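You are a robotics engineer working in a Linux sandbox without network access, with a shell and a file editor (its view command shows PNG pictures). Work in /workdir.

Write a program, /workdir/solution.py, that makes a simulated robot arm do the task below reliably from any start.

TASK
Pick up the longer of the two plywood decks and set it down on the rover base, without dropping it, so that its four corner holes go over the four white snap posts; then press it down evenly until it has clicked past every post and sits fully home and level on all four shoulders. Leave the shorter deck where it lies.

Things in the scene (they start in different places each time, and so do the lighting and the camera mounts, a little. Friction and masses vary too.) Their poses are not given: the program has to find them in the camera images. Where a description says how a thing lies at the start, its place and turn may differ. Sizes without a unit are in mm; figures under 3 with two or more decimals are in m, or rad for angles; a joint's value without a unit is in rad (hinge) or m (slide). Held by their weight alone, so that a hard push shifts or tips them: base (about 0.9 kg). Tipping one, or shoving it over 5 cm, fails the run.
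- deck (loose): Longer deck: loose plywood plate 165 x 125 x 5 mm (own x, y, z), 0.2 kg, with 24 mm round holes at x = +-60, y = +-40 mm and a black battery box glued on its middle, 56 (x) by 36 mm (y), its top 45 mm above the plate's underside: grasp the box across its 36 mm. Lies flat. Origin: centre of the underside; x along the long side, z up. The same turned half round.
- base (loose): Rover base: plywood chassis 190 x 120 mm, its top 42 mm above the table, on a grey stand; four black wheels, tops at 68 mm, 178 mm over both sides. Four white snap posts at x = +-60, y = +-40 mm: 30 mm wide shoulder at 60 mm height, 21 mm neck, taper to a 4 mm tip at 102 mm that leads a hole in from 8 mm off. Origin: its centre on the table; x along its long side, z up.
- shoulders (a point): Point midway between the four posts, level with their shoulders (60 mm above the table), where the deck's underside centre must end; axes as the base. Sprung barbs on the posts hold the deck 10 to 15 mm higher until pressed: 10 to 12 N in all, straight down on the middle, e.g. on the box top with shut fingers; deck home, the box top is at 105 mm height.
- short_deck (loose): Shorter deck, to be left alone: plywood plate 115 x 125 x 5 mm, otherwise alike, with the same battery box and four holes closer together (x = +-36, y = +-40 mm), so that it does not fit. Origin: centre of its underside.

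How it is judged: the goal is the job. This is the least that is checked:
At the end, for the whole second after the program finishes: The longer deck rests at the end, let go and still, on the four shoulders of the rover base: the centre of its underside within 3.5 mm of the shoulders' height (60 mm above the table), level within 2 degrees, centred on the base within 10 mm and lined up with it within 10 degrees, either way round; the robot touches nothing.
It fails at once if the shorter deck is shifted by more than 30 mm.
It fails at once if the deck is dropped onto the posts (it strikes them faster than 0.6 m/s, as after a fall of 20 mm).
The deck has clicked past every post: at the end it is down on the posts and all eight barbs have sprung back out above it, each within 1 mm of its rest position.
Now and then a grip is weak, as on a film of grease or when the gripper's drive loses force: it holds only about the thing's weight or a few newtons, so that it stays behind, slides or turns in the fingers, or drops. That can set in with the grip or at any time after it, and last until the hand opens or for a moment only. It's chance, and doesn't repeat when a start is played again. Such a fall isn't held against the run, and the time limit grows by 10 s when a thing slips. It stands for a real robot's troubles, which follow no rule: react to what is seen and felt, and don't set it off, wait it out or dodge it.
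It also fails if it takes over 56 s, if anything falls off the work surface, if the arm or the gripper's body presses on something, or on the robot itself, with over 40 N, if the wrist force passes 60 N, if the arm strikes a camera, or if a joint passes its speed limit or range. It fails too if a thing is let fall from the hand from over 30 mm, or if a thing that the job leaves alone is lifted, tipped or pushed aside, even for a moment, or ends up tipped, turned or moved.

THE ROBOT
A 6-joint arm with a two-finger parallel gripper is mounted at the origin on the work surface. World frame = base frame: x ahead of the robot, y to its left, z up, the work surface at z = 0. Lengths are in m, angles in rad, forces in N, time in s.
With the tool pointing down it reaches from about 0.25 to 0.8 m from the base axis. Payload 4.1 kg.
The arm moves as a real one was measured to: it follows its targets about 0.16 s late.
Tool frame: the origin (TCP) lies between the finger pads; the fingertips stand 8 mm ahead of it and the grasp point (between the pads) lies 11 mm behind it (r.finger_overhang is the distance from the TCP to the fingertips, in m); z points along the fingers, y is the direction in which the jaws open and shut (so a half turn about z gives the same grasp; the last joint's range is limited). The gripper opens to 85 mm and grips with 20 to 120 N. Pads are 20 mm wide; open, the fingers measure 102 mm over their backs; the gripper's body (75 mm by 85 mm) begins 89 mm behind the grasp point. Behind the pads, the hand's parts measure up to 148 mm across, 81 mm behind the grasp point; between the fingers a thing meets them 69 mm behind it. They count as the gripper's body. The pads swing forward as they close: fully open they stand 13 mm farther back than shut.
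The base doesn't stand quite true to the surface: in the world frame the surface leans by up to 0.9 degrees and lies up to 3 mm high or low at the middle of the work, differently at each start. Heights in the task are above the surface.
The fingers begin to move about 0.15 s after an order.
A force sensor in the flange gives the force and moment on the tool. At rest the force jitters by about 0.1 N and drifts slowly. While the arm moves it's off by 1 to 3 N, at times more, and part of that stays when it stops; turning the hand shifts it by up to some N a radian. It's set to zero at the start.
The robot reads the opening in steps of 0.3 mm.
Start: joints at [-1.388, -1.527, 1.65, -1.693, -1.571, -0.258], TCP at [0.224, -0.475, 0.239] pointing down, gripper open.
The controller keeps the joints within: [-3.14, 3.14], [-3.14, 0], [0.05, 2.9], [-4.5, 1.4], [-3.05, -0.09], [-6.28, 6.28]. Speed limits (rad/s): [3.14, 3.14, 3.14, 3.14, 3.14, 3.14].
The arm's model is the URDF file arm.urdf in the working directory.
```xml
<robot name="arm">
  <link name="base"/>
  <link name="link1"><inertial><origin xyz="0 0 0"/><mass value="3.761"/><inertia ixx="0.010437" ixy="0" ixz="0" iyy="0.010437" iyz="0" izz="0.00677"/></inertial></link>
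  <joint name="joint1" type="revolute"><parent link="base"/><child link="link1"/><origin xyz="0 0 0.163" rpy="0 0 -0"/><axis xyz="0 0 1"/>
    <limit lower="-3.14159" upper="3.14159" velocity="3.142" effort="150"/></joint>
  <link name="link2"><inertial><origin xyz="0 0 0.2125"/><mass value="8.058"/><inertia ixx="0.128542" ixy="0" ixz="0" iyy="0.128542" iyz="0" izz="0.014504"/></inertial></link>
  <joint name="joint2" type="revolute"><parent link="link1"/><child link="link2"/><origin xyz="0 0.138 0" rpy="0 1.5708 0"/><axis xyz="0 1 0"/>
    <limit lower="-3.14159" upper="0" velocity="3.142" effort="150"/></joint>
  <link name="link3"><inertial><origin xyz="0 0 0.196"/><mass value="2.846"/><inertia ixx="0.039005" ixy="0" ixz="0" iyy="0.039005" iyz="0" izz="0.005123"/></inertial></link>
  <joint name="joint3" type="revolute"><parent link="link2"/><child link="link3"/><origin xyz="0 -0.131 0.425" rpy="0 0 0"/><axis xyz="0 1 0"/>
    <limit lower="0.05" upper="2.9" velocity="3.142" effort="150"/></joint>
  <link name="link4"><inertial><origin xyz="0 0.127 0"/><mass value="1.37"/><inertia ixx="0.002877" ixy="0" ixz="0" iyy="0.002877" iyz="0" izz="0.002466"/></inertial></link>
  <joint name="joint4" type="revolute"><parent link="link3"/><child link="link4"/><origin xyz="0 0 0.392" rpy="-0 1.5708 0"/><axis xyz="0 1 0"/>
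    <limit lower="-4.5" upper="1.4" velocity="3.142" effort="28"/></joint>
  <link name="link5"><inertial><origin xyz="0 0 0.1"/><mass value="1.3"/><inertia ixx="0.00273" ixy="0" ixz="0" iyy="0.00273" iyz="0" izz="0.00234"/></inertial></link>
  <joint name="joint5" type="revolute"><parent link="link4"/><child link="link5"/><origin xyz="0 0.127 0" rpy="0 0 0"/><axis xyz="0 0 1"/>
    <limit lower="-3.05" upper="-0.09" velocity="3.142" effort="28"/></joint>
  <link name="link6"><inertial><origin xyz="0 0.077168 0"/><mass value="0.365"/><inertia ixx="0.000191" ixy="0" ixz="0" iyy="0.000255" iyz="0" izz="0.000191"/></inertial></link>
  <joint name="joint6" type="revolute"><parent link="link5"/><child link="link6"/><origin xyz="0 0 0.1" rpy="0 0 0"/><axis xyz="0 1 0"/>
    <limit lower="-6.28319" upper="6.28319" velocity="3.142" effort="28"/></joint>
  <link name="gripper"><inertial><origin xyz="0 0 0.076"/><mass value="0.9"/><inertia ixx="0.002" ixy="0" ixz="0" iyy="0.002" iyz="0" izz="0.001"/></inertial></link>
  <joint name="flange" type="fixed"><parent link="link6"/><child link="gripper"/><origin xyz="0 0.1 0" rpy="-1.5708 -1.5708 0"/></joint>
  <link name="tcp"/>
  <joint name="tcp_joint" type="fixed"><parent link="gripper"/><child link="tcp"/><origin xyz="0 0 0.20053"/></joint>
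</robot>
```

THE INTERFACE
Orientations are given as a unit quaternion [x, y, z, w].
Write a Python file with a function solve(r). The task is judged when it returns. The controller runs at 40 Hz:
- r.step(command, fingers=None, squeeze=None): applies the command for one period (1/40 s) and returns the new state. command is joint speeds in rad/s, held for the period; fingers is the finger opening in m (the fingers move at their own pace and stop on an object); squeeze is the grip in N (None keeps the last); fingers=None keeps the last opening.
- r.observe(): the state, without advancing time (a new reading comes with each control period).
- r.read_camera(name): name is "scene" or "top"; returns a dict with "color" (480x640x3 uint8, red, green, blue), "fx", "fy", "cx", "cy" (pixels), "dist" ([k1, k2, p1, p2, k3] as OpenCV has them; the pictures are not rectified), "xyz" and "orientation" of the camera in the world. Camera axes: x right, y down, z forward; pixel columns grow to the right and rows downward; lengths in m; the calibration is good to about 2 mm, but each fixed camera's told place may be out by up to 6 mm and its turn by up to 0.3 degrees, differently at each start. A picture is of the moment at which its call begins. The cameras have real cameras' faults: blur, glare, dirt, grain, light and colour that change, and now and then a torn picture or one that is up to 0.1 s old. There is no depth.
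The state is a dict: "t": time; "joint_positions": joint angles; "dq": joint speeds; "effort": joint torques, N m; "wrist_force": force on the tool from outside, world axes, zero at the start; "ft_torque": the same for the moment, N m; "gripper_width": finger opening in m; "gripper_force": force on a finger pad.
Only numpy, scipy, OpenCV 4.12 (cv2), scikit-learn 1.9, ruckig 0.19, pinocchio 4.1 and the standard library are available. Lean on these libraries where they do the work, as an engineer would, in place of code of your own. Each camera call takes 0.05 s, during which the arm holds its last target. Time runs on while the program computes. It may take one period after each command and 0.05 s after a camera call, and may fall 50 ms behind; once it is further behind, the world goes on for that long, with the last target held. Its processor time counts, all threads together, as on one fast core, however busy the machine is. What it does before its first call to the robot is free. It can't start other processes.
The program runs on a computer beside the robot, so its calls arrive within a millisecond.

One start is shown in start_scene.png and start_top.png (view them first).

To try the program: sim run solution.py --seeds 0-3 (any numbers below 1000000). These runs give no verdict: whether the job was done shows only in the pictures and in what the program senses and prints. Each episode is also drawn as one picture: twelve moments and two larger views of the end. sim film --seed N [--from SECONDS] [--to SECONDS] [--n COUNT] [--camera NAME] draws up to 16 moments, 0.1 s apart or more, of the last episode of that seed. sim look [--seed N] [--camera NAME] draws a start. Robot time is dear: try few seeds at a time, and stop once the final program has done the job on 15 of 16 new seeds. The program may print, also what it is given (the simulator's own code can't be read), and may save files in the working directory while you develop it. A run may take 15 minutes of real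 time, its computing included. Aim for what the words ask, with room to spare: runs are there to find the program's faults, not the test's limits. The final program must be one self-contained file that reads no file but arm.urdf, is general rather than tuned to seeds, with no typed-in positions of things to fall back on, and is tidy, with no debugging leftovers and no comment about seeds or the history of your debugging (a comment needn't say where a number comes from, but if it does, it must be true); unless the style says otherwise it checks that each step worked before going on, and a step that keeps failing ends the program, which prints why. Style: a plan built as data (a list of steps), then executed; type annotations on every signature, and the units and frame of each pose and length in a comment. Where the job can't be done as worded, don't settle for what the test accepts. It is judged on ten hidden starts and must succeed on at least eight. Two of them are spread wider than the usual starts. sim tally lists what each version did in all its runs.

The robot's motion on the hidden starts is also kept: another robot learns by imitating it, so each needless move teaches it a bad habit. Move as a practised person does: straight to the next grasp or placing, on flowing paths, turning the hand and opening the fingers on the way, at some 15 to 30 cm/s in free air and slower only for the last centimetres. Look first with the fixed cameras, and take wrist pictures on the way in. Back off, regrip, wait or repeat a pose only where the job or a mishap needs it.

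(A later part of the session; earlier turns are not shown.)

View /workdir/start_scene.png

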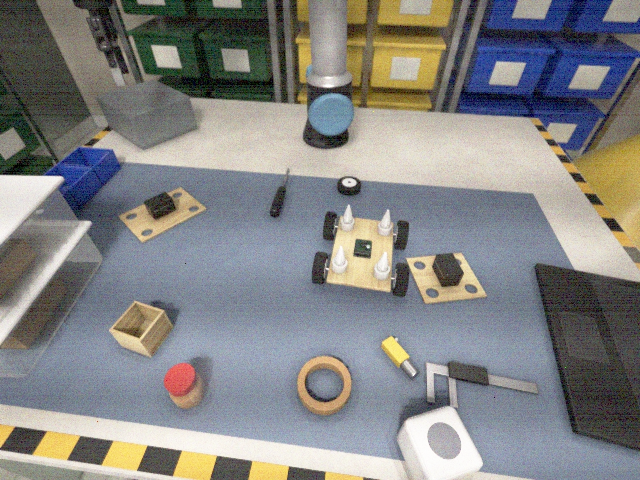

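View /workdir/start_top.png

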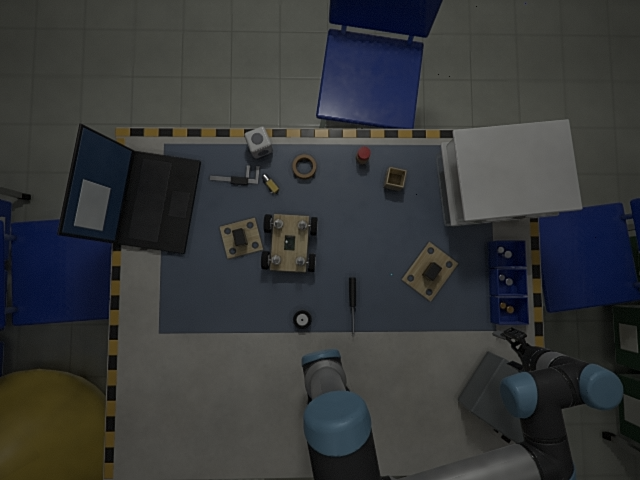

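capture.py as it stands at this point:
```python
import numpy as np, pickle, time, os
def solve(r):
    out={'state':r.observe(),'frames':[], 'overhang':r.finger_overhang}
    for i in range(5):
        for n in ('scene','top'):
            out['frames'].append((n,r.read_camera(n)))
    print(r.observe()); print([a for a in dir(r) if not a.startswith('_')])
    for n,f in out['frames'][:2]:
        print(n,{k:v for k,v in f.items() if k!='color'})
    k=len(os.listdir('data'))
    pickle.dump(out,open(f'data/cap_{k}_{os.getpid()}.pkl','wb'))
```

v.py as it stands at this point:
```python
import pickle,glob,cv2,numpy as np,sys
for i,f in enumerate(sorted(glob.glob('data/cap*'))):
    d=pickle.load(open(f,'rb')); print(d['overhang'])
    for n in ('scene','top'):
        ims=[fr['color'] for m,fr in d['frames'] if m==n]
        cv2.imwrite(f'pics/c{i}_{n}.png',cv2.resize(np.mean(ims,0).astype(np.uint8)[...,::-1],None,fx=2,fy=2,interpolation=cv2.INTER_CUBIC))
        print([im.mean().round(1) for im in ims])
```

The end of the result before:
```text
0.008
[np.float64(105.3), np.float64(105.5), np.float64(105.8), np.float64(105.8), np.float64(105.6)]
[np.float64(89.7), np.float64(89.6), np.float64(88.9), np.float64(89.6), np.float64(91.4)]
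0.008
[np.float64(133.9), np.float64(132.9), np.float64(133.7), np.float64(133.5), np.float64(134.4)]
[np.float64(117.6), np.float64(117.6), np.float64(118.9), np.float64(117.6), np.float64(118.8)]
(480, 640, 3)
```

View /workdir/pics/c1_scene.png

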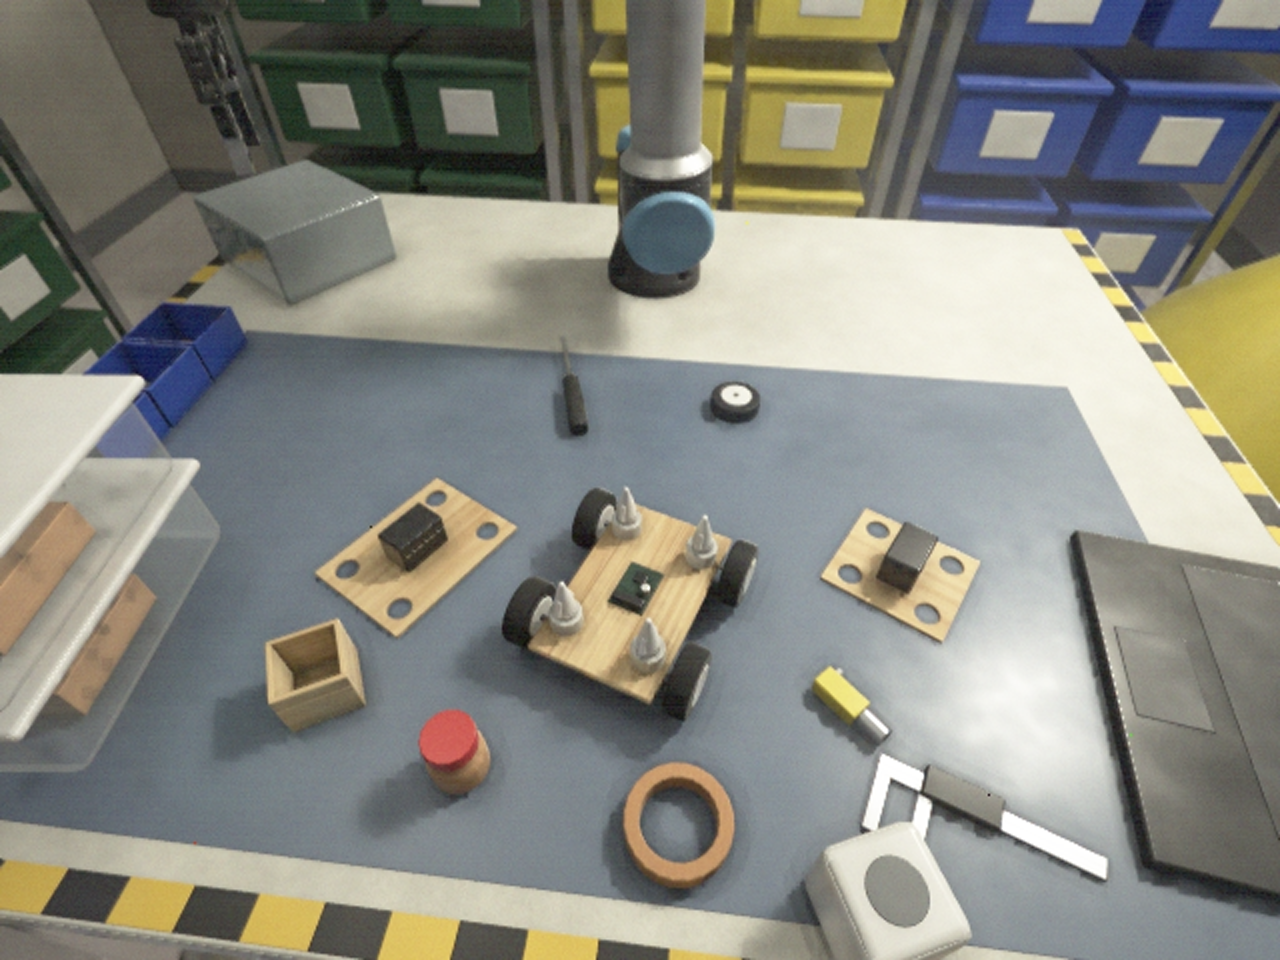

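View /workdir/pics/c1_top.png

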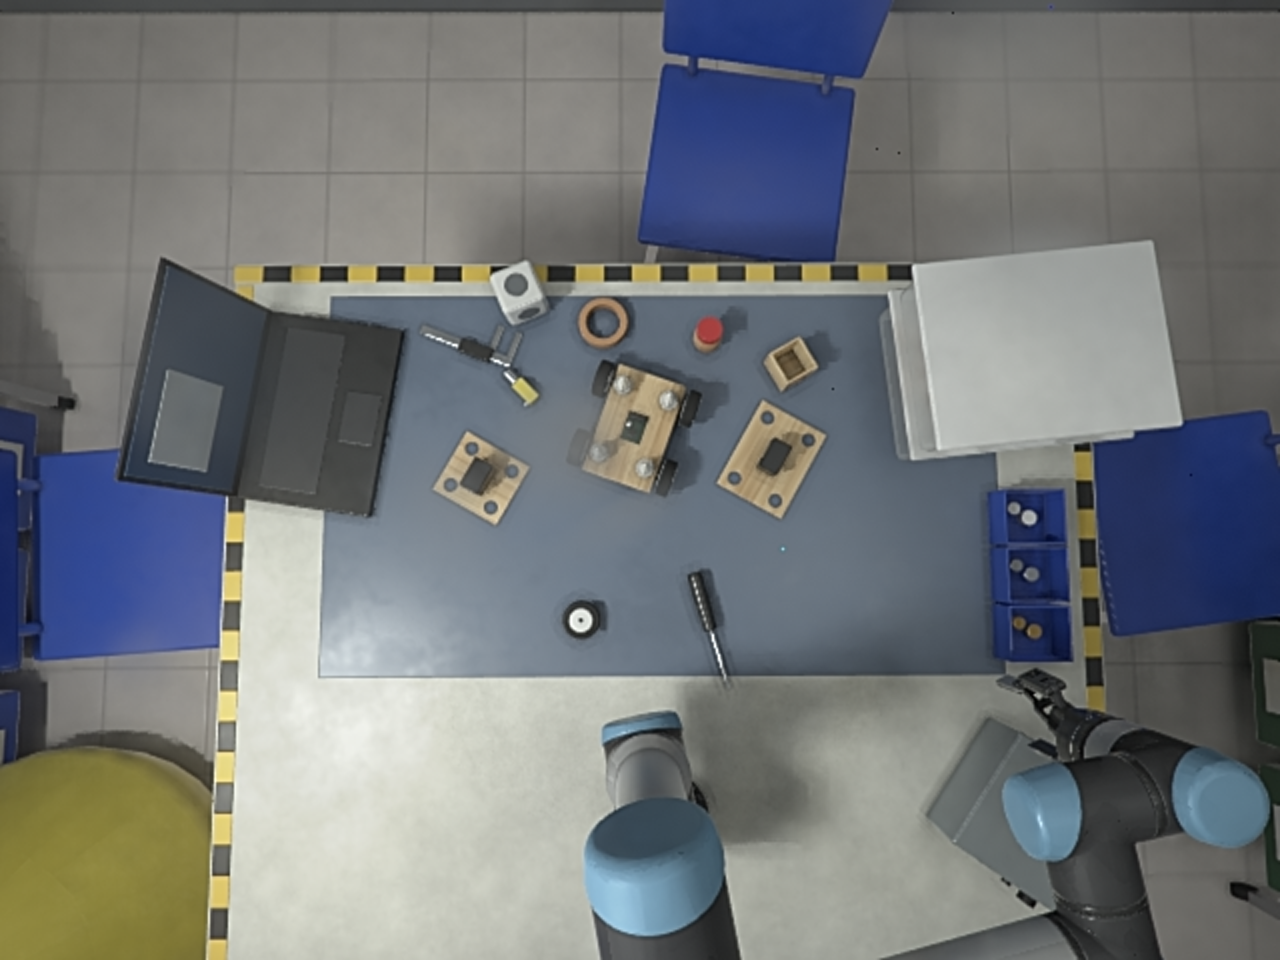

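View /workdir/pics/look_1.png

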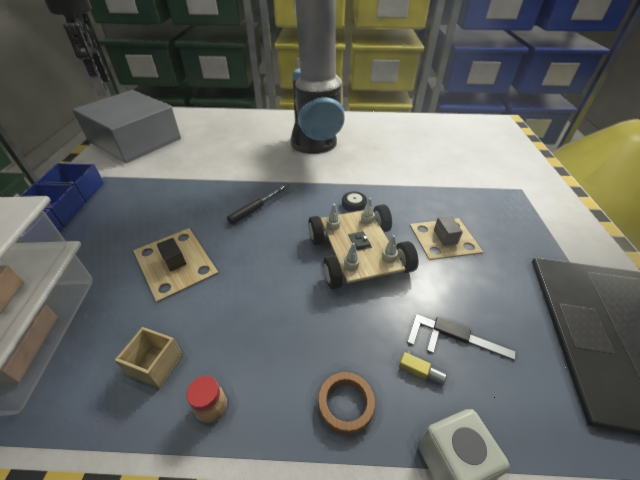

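```bash
cd /workdir; mkdir -p looks; for s in $(seq 2 25); do for c in scene top; do p=$(sim look --seed $s --camera $c | awk '{print $2}'); mv $p looks/${c}_$s.png; done; done
python -c "
import cv2,numpy as np
for c in ('scene','top'):
  ims=[cv2.imread(f'looks/{c}_{s}.png') for s in range(2,26)]
  if c=='top': ims=[cv2.resize(i[100:360,130:530],(480,312)) for i in ims]
  else: ims=[cv2.resize(i[80:,:],(480,300),interpolation=cv2.INTER_AREA) for i in ims]
  cv2.imwrite(f'pics/m_{c}.png',np.vstack([np.hstack(ims[i:i+4]) for i in range(0,24,4)]))
"
```

View /workdir/pics/m_scene.png

View /workdir/pics/m_top.png

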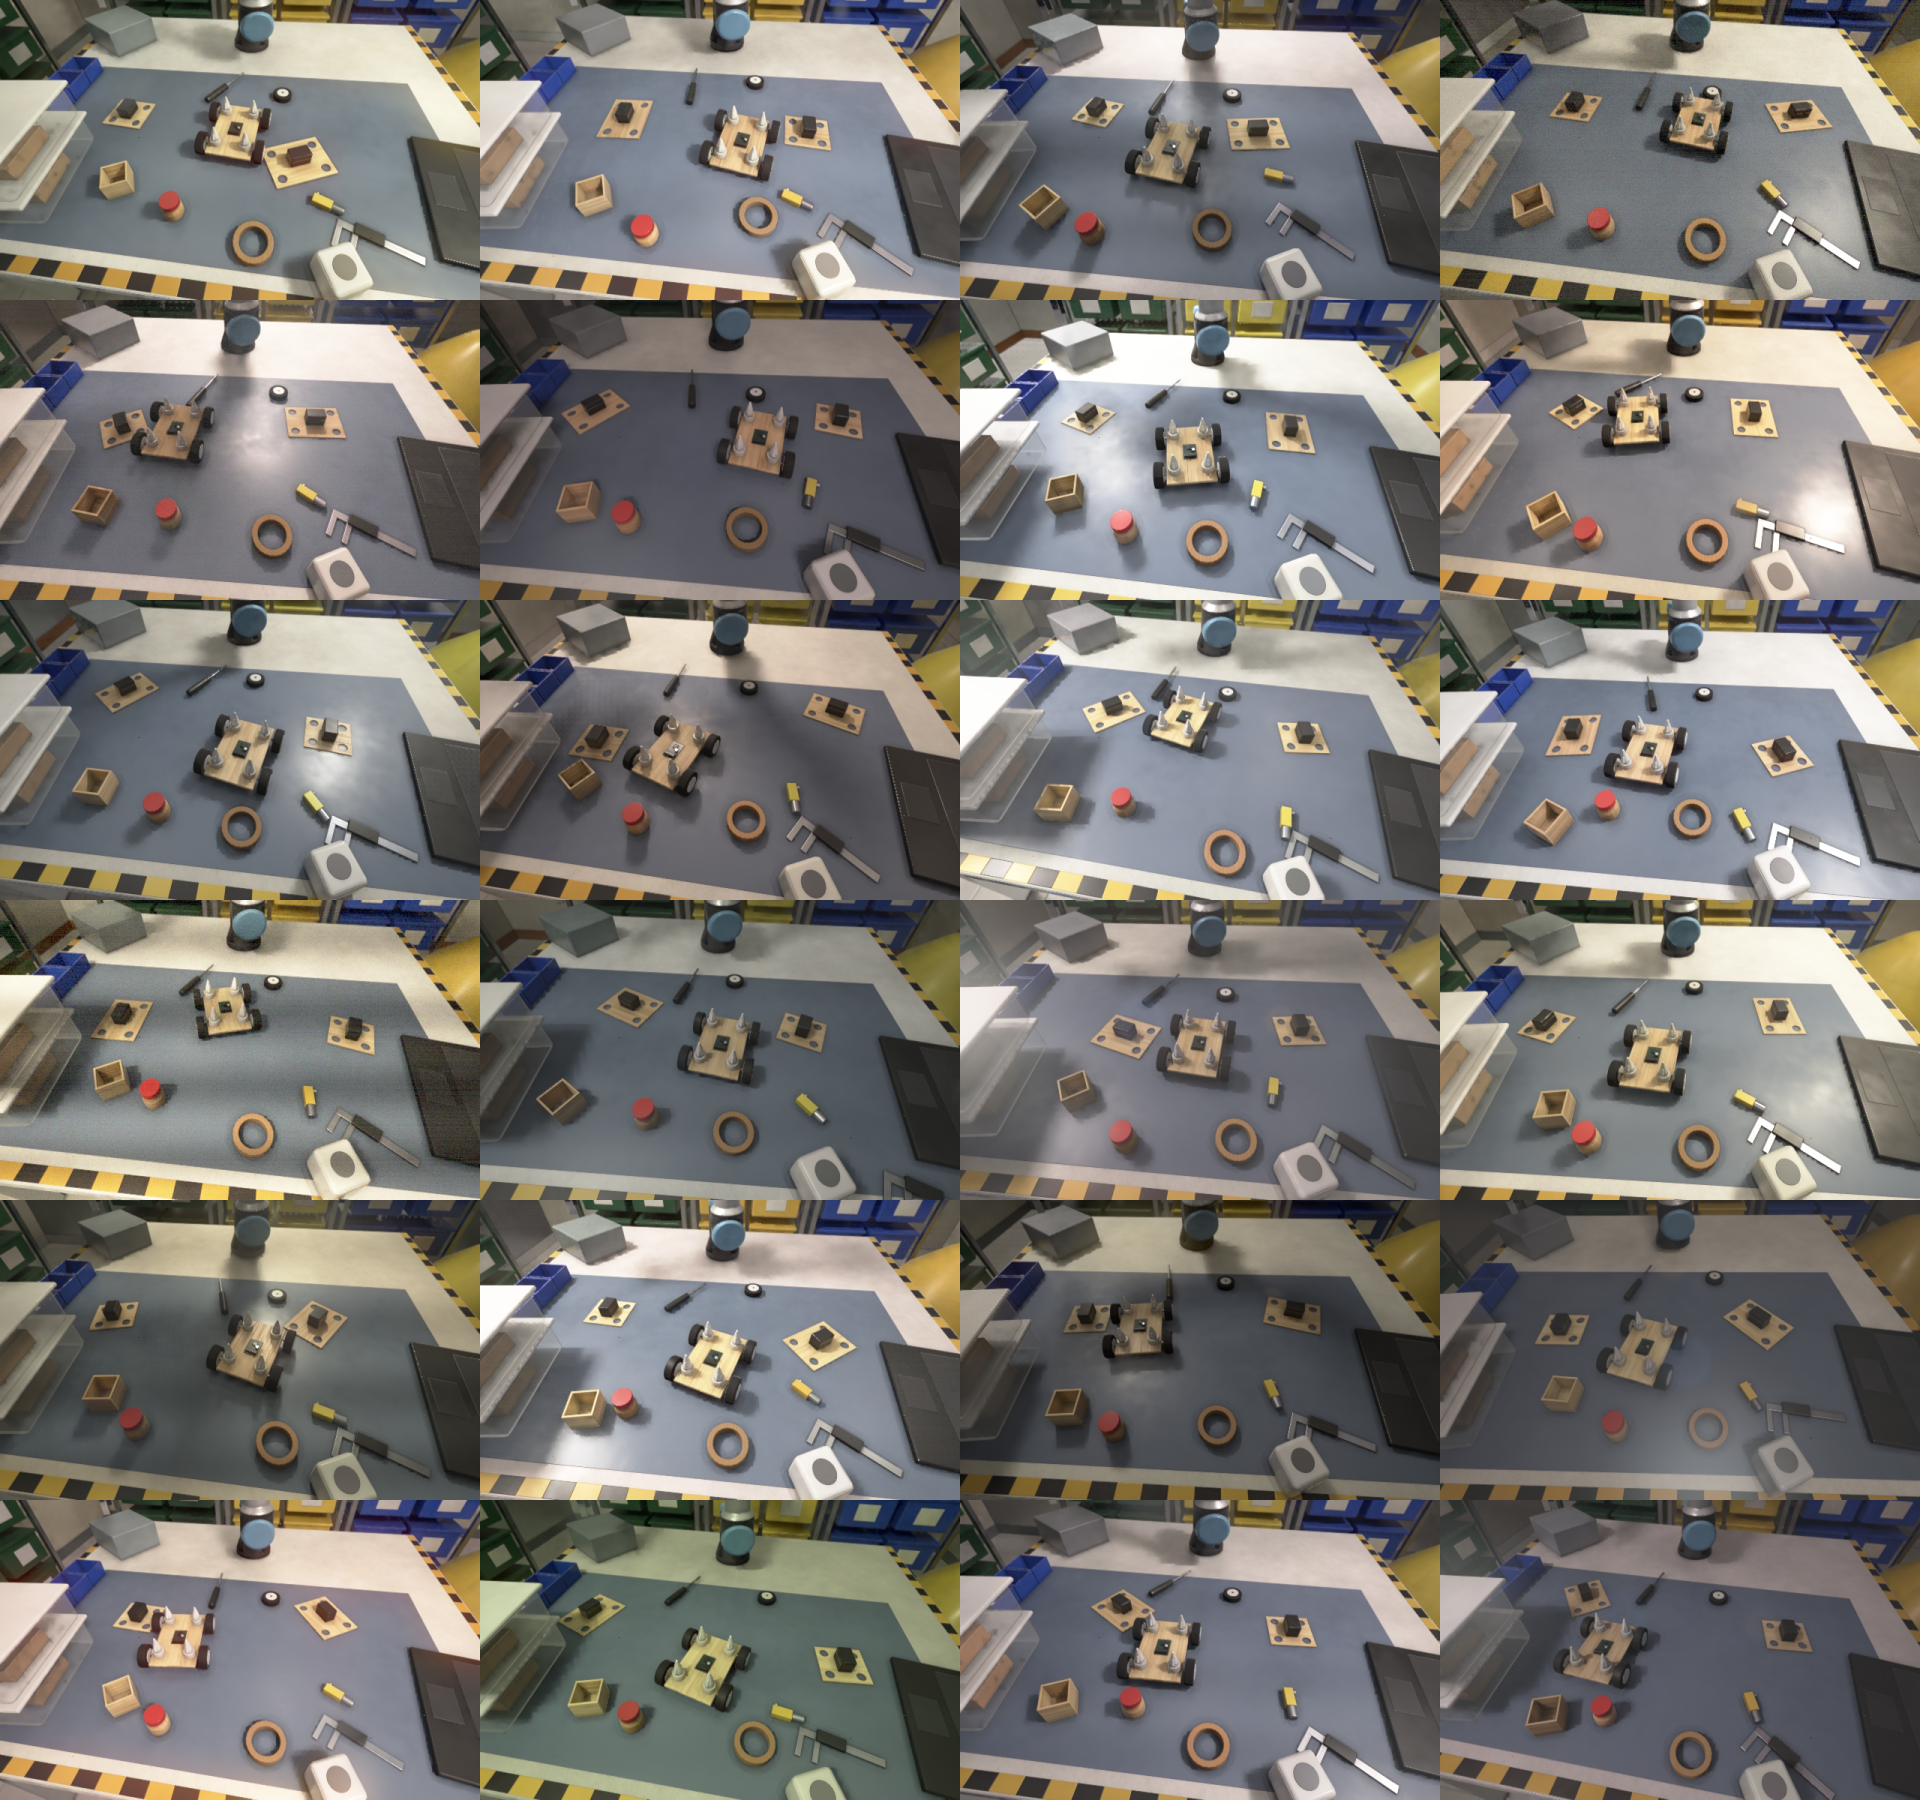

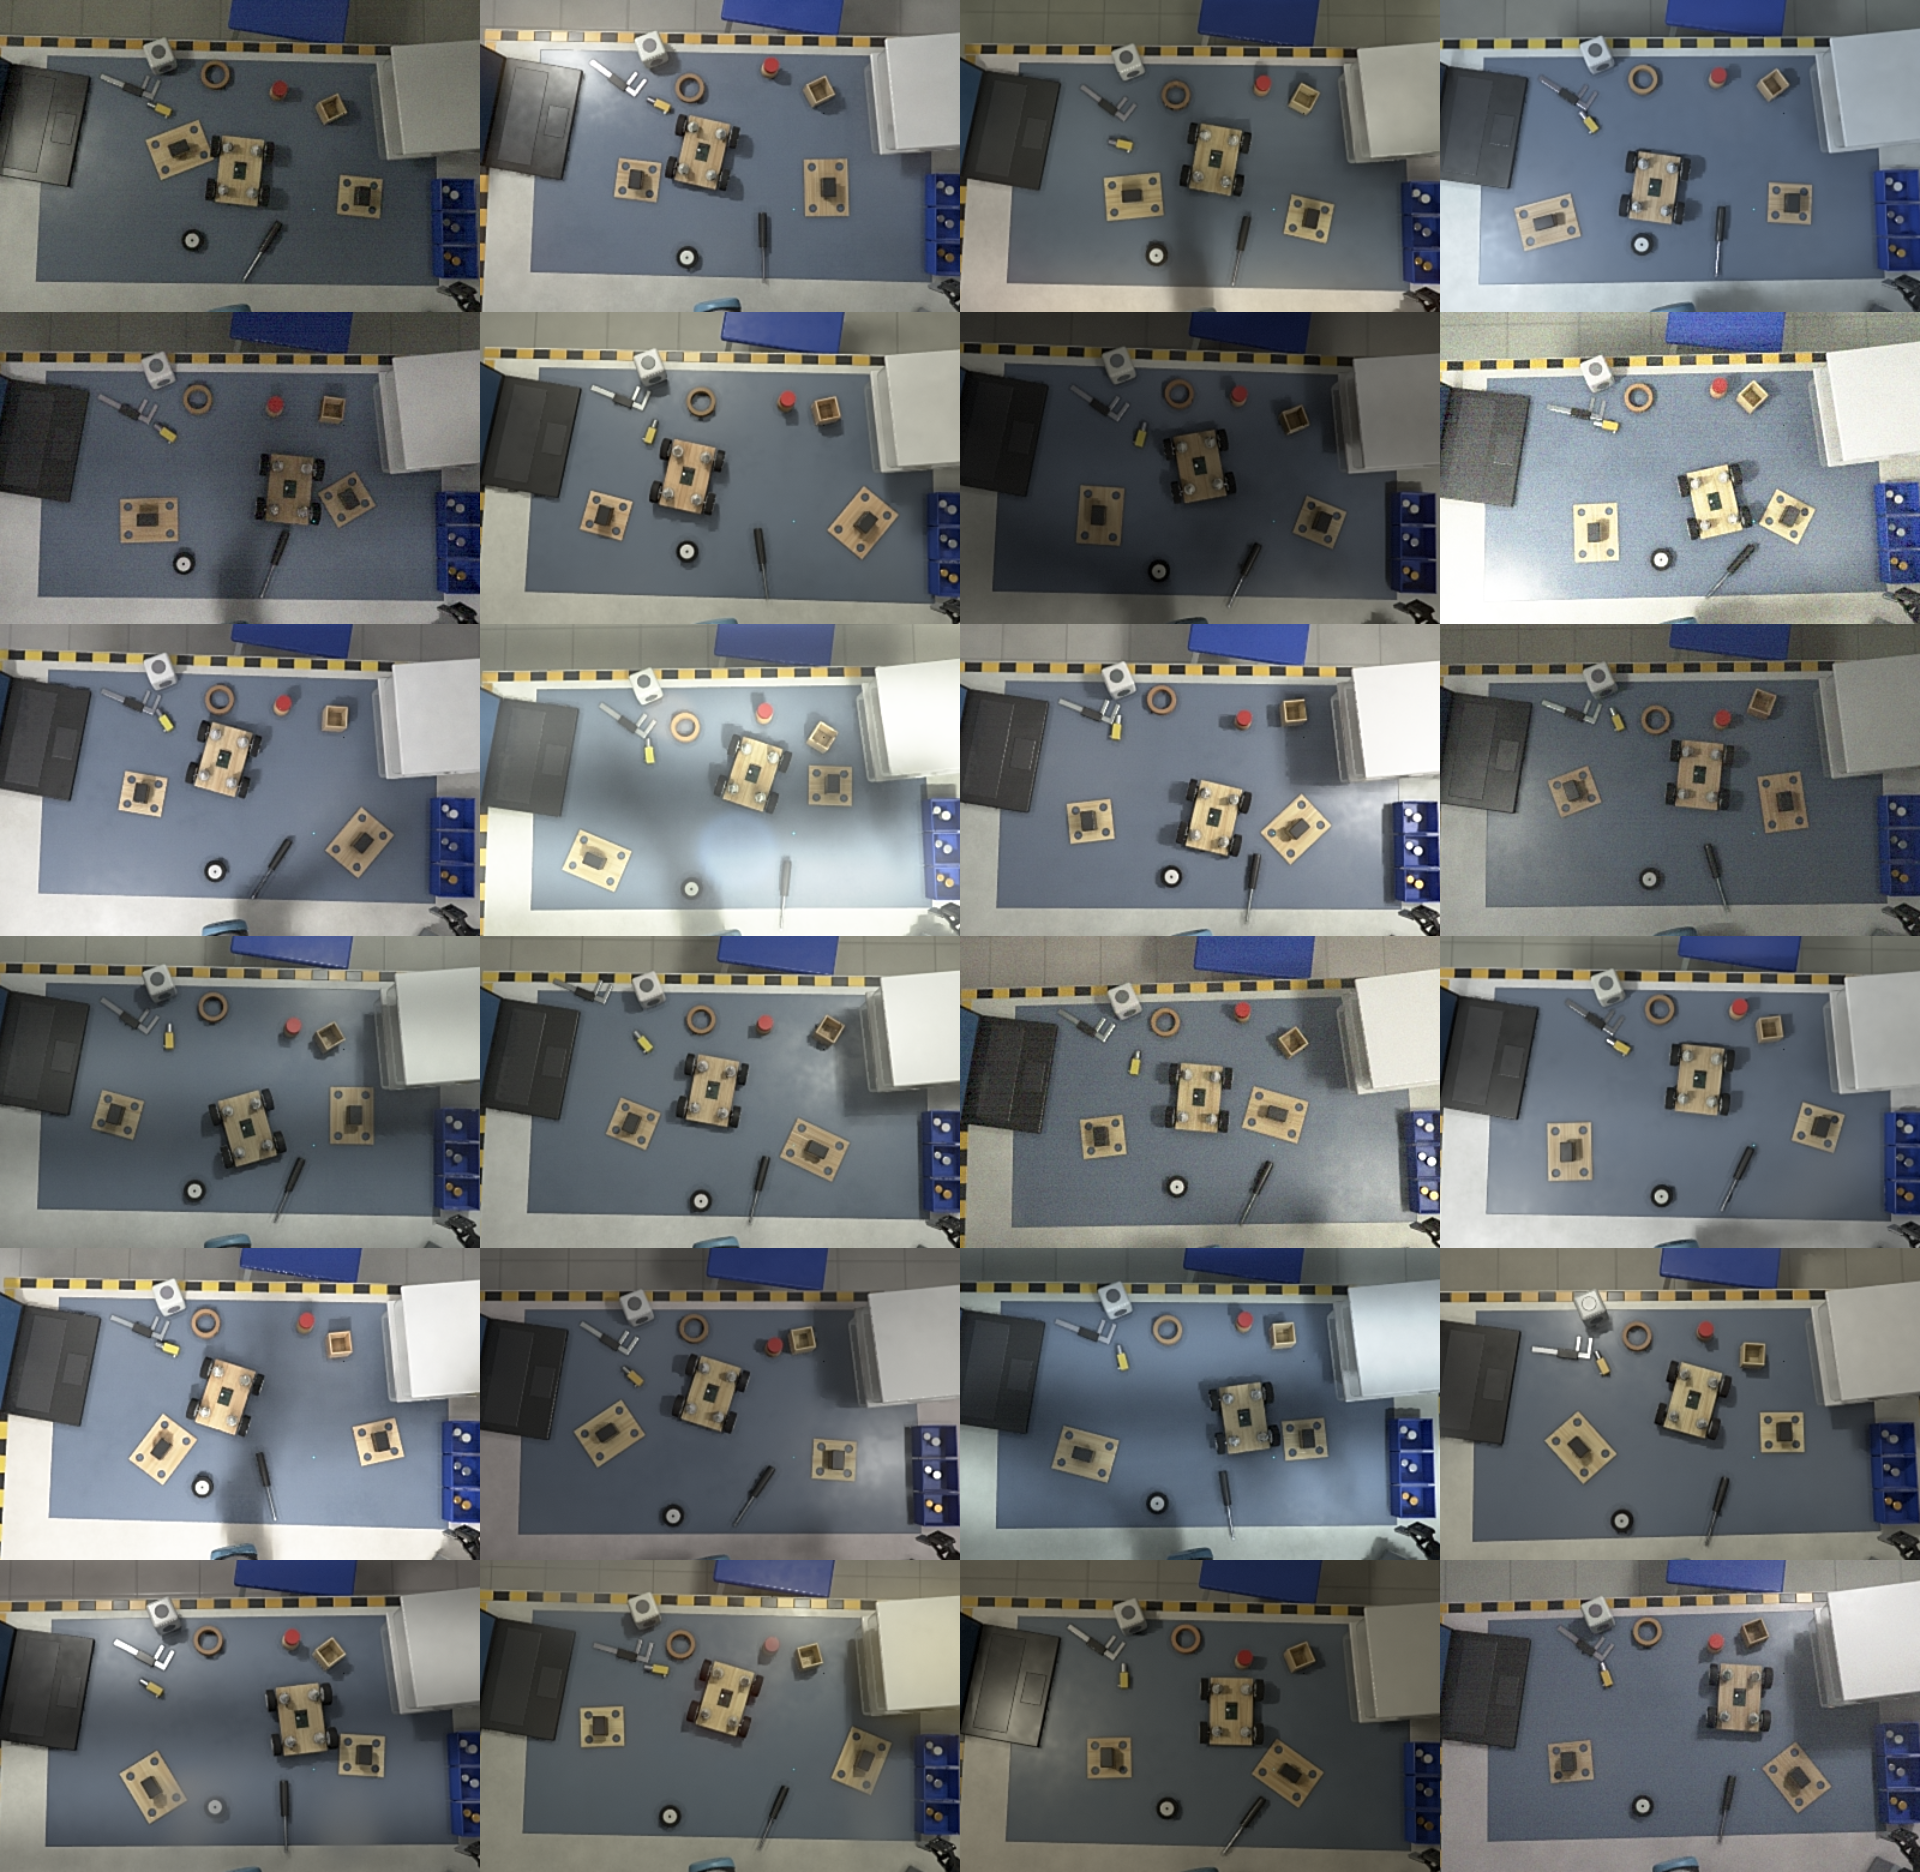

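```bash
cd /workdir; cat > capture.py <<'E'
import numpy as np, pickle
def solve(r):
    out={'state':r.observe(),'frames':[]}
    for i in range(3):
        for n in ('scene','top'):
            out['frames'].append((n,r.read_camera(n)))
    key='%05d'%int(out['frames'][0][1]['xyz'][2]*1e5)
    print(key)
    pickle.dump(out,open(f'data/cap_{key}.pkl','wb'))
E
mv data/cap_1_* data/s0.pkl; mv data/cap_0_* data/s1.pkl
for s in 2 6 8 9 13 14 16 18 20 21 23 24; do k=$(sim run capture.py --seeds $s | grep -A1 printed | tail -1 | tr -d ' '); mv data/cap_$k.pkl data/s$s.pkl; done; ls data
cat > v.py <<'E'
import pickle,glob,cv2,numpy as np,sys
d=pickle.load(open('data/s0.pkl','rb'))
a=np.mean([fr['color'] for m,fr in d['frames'] if m=='scene'],0).astype(np.uint8)[230:370,150:390,::-1]
b=np.mean([fr['color'] for m,fr in d['frames'] if m=='top'],0).astype(np.uint8)[170:270,270:420,::-1]
cv2.imwrite('pics/z.png',np.vstack([cv2.resize(a,(1440,840),interpolation=cv2.INTER_CUBIC),cv2.resize(b,(1440,960),interpolation=cv2.INTER_CUBIC)]))
E
python v.py
```

View /workdir/pics/z.png

```text
s0.pkl
s1.pkl
s13.pkl
s14.pkl
s16.pkl
s18.pkl
s2.pkl
s20.pkl
s21.pkl
s23.pkl
s24.pkl
s6.pkl
s8.pkl
s9.pkl
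```

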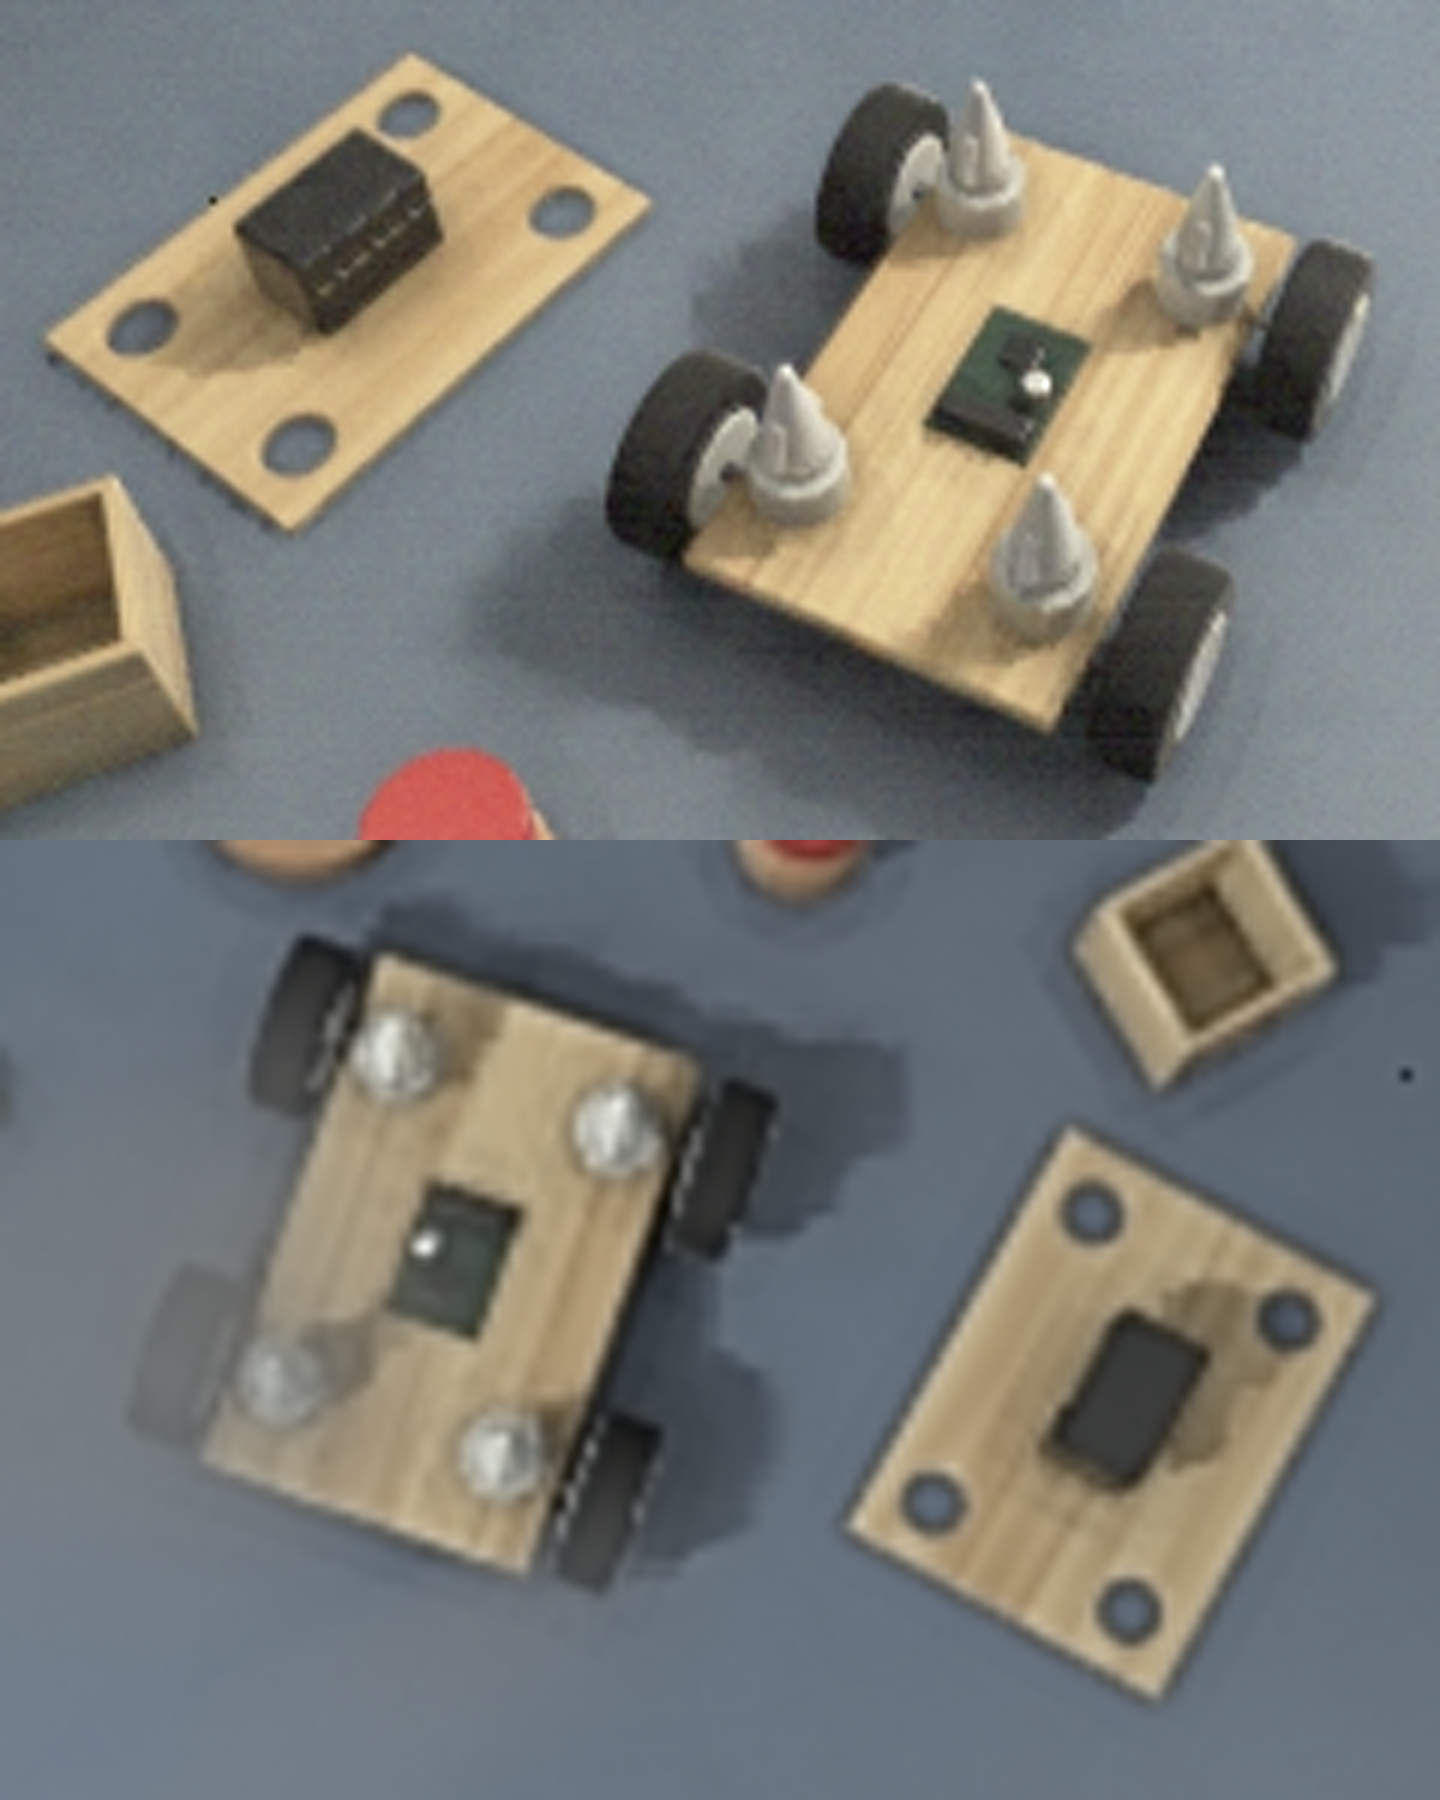

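```bash
cd /workdir; cat > v.py <<'E'
import pickle,glob,cv2,numpy as np,sys
T=[];S=[]
for f in sorted(glob.glob('data/s*.pkl')):
    d=pickle.load(open(f,'rb'))
    for n,L in (('scene',S),('top',T)):
        fr=[x for m,x in d['frames'] if m==n]
        ims=[x['color'].astype(np.float32) for x in fr][:3]
        g=[cv2.GaussianBlur(i.mean(2),(0,0),1) for i in ims]
        print(f,n,fr[0]['fx'],fr[0]['dist'][:2],fr[0]['xyz'].round(3),np.abs(fr[0]['xyz']-fr[1]['xyz']).max(),[np.round(cv2.phaseCorrelate(g[0],x)[0],2) for x in g[1:]],[np.percentile(np.abs(g[0]-x),99).round(1) for x in g[1:]])
        m=np.median(ims,0); w=m[...,0]-m[...,2]
        w=w[150:350,80:540] if n=='scene' else w[160:310,170:480]
        w=(w-np.percentile(w,1))/(np.percentile(w,99.5)-np.percentile(w,1))
        L.append(cv2.resize(np.clip(w*255,0,255).astype(np.uint8),(620,270 if n=='scene' else 300)))
cv2.imwrite('pics/z.png',np.vstack([np.hstack(L[i:i+3]) for L in (S,T) for i in (2,5,11)]))
E
python v.py
```

View /workdir/pics/z.png

```text
data/s0.pkl scene 336.7111111111111 [ 0.003  -0.0001] [1.006 0.079 0.572] 0.0 [array([0.  , 0.01]), array([0.01, 0.01])] [np.float32(18.7), np.float32(29.4)]
data/s0.pkl top 350.31333333333333 [0. 0.] [0.442 0.013 1.206] 0.0 [array([-0.01,  0.  ]), array([-0.,  0.])] [np.float32(0.5), np.float32(2.3)]
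data/s1.pkl scene 336.7111111111111 [ 0.003  -0.0001] [1.015 0.063 0.525] 0.0 [array([ 0., -0.]), array([ 0., -0.])] [np.float32(5.5), np.float32(9.0)]
data/s1.pkl top 350.31333333333333 [0. 0.] [0.439 0.034 1.225] 0.0 [array([ 0., -0.]), array([-0., -0.])] [np.float32(0.6), np.float32(1.7)]
data/s13.pkl scene 336.7111111111111 [ 0.003  -0.0001] [1.035 0.083 0.555] 0.0 [array([ 0.  , -0.01]), array([-0.,  0.])] [np.float32(1.6), np.float32(1.6)]
data/s13.pkl top 350.31333333333333 [0. 0.] [0.469 0.025 1.231] 0.0 [array([ 0.  , -0.01]), array([-0.01, -0.01])] [np.float32(5.7), np.float32(6.1)]
data/s14.pkl scene 336.7111111111111 [ 0.003  -0.0001] [1.021 0.077 0.552] 0.0 [array([ 0.01, -0.02]), array([ 0.  , -0.01])] [np.float32(29.2), np.float32(47.0)]
data/s14.pkl top 350.31333333333333 [0. 0.] [0.447 0.04  1.221] 0.0 [array([-0.  , -0.01]), array([-0.01, -0.  ])] [np.float32(23.6), np.float32(39.2)]
data/s16.pkl scene 336.7111111111111 [ 0.003  -0.0001] [1.031 0.084 0.543] 0.0 [array([-0., -0.]), array([-0.  , -0.01])] [np.float32(2.5), np.float32(4.1)]
data/s16.pkl top 350.31333333333333 [0. 0.] [0.438 0.018 1.229] 0.0 [array([-0.01,  0.  ]), array([-0.01,  0.  ])] [np.float32(6.8), np.float32(7.1)]
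data/s18.pkl scene 336.7111111111111 [ 0.003  -0.0001] [1.011 0.086 0.543] 0.0 [array([-0., -0.]), array([-0., -0.])] [np.float32(15.0), np.float32(25.1)]
data/s18.pkl top 350.31333333333333 [0. 0.] [0.429 0.013 1.228] 0.0 [array([ 0., -0.]), array([ 0., -0.])] [np.float32(1.4), np.float32(1.4)]
data/s2.pkl scene 336.7111111111111 [ 0.003  -0.0001] [1.023 0.084 0.556] 0.0 [array([ 0., -0.]), array([0., 0.])] [np.float32(4.0), np.float32(6.7)]
data/s2.pkl top 350.31333333333333 [0. 0.] [0.432 0.037 1.229] 0.0 [array([ 0.01, -0.01]), array([-0.  , -0.01])] [np.float32(5.4), np.float32(7.2)]
data/s20.pkl scene 336.7111111111111 [ 0.003  -0.0001] [1.013 0.074 0.575] 0.0 [array([0., 0.]), array([-0.,  0.])] [np.float32(0.4), np.float32(0.4)]
data/s20.pkl top 350.31333333333333 [0. 0.] [0.445 0.062 1.23 ] 0.0 [array([0.  , 0.01]), array([ 0.  , -0.01])] [np.float32(43.4), np.float32(68.7)]
data/s21.pkl scene 336.7111111111111 [ 0.003  -0.0001] [1.014 0.068 0.565] 0.0 [array([-0.,  0.]), array([0., 0.])] [np.float32(0.3), np.float32(0.3)]
data/s21.pkl top 350.31333333333333 [0. 0.] [0.472 0.058 1.216] 0.0 [array([-0., -0.]), array([-0.01, -0.  ])] [np.float32(1.7), np.float32(11.1)]
data/s23.pkl scene 336.7111111111111 [ 0.003  -0.0001] [1.009 0.092 0.55 ] 0.0 [array([-0.,  0.]), array([0., 0.])] [np.float32(2.5), np.float32(4.0)]
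data/s23.pkl top 350.31333333333333 [0. 0.] [0.44  0.046 1.239] 0.0 [array([-0.01,  0.  ]), array([-0.,  0.])] [np.float32(1.2), np.float32(0.6)]
data/s24.pkl scene 336.7111111111111 [ 0.003  -0.0001] [1.014 0.073 0.538] 0.0 [array([-0.,  0.]), array([-0.,  0.])] [np.float32(5.4), np.float32(8.9)]
data/s24.pkl top 350.31333333333333 [0. 0.] [0.435 0.038 1.217] 0.0 [array([-0.01,  0.01]), array([-0.  ,  0.01])] [np.float32(0.8), np.float32(0.7)]
data/s6.pkl scene 336.7111111111111 [ 0.003  -0.0001] [1.013 0.076 0.559] 0.0 [array([-0.01, -0.01]), array([-0.01,  0.  ])] [np.float32(3.3), np.float32(3.6)]
data/s6.pkl top 350.31333333333333 [0. 0.] [0.474 0.016 1.221] 0.0 [array([0.  , 0.01]), array([-0.01,  0.01])] [np.float32(11.4), np.float32(11.9)]
data/s8.pkl scene 336.7111111111111 [ 0.003  -0.0001] [1.042 0.084 0.527] 0.0 [array([-0., -0.]), array([-0., -0.])] [np.float32(0.2), np.float32(0.2)]
data/s8.pkl top 350.31333333333333 [0. 0.] [0.462 0.043 1.22 ] 0.0 [array([-0.  ,  0.02]), array([-0., -0.])] [np.float32(8.6), np.float32(14.9)]
data/s9.pkl scene 336.7111111111111 [ 0.003  -0.0001] [1.019 0.094 0.536] 0.0 [array([ 0., -0.]), array([-0., -0.])] [np.float32(1.5), np.float32(1.6)]
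data/s9.pkl top 350.31333333333333 [0. 0.] [0.447 0.039 1.229] 0.0 [array([0.01, 0.02]), array([-0.01,  0.02])] [np.float32(9.4), np.float32(9.3)]
```

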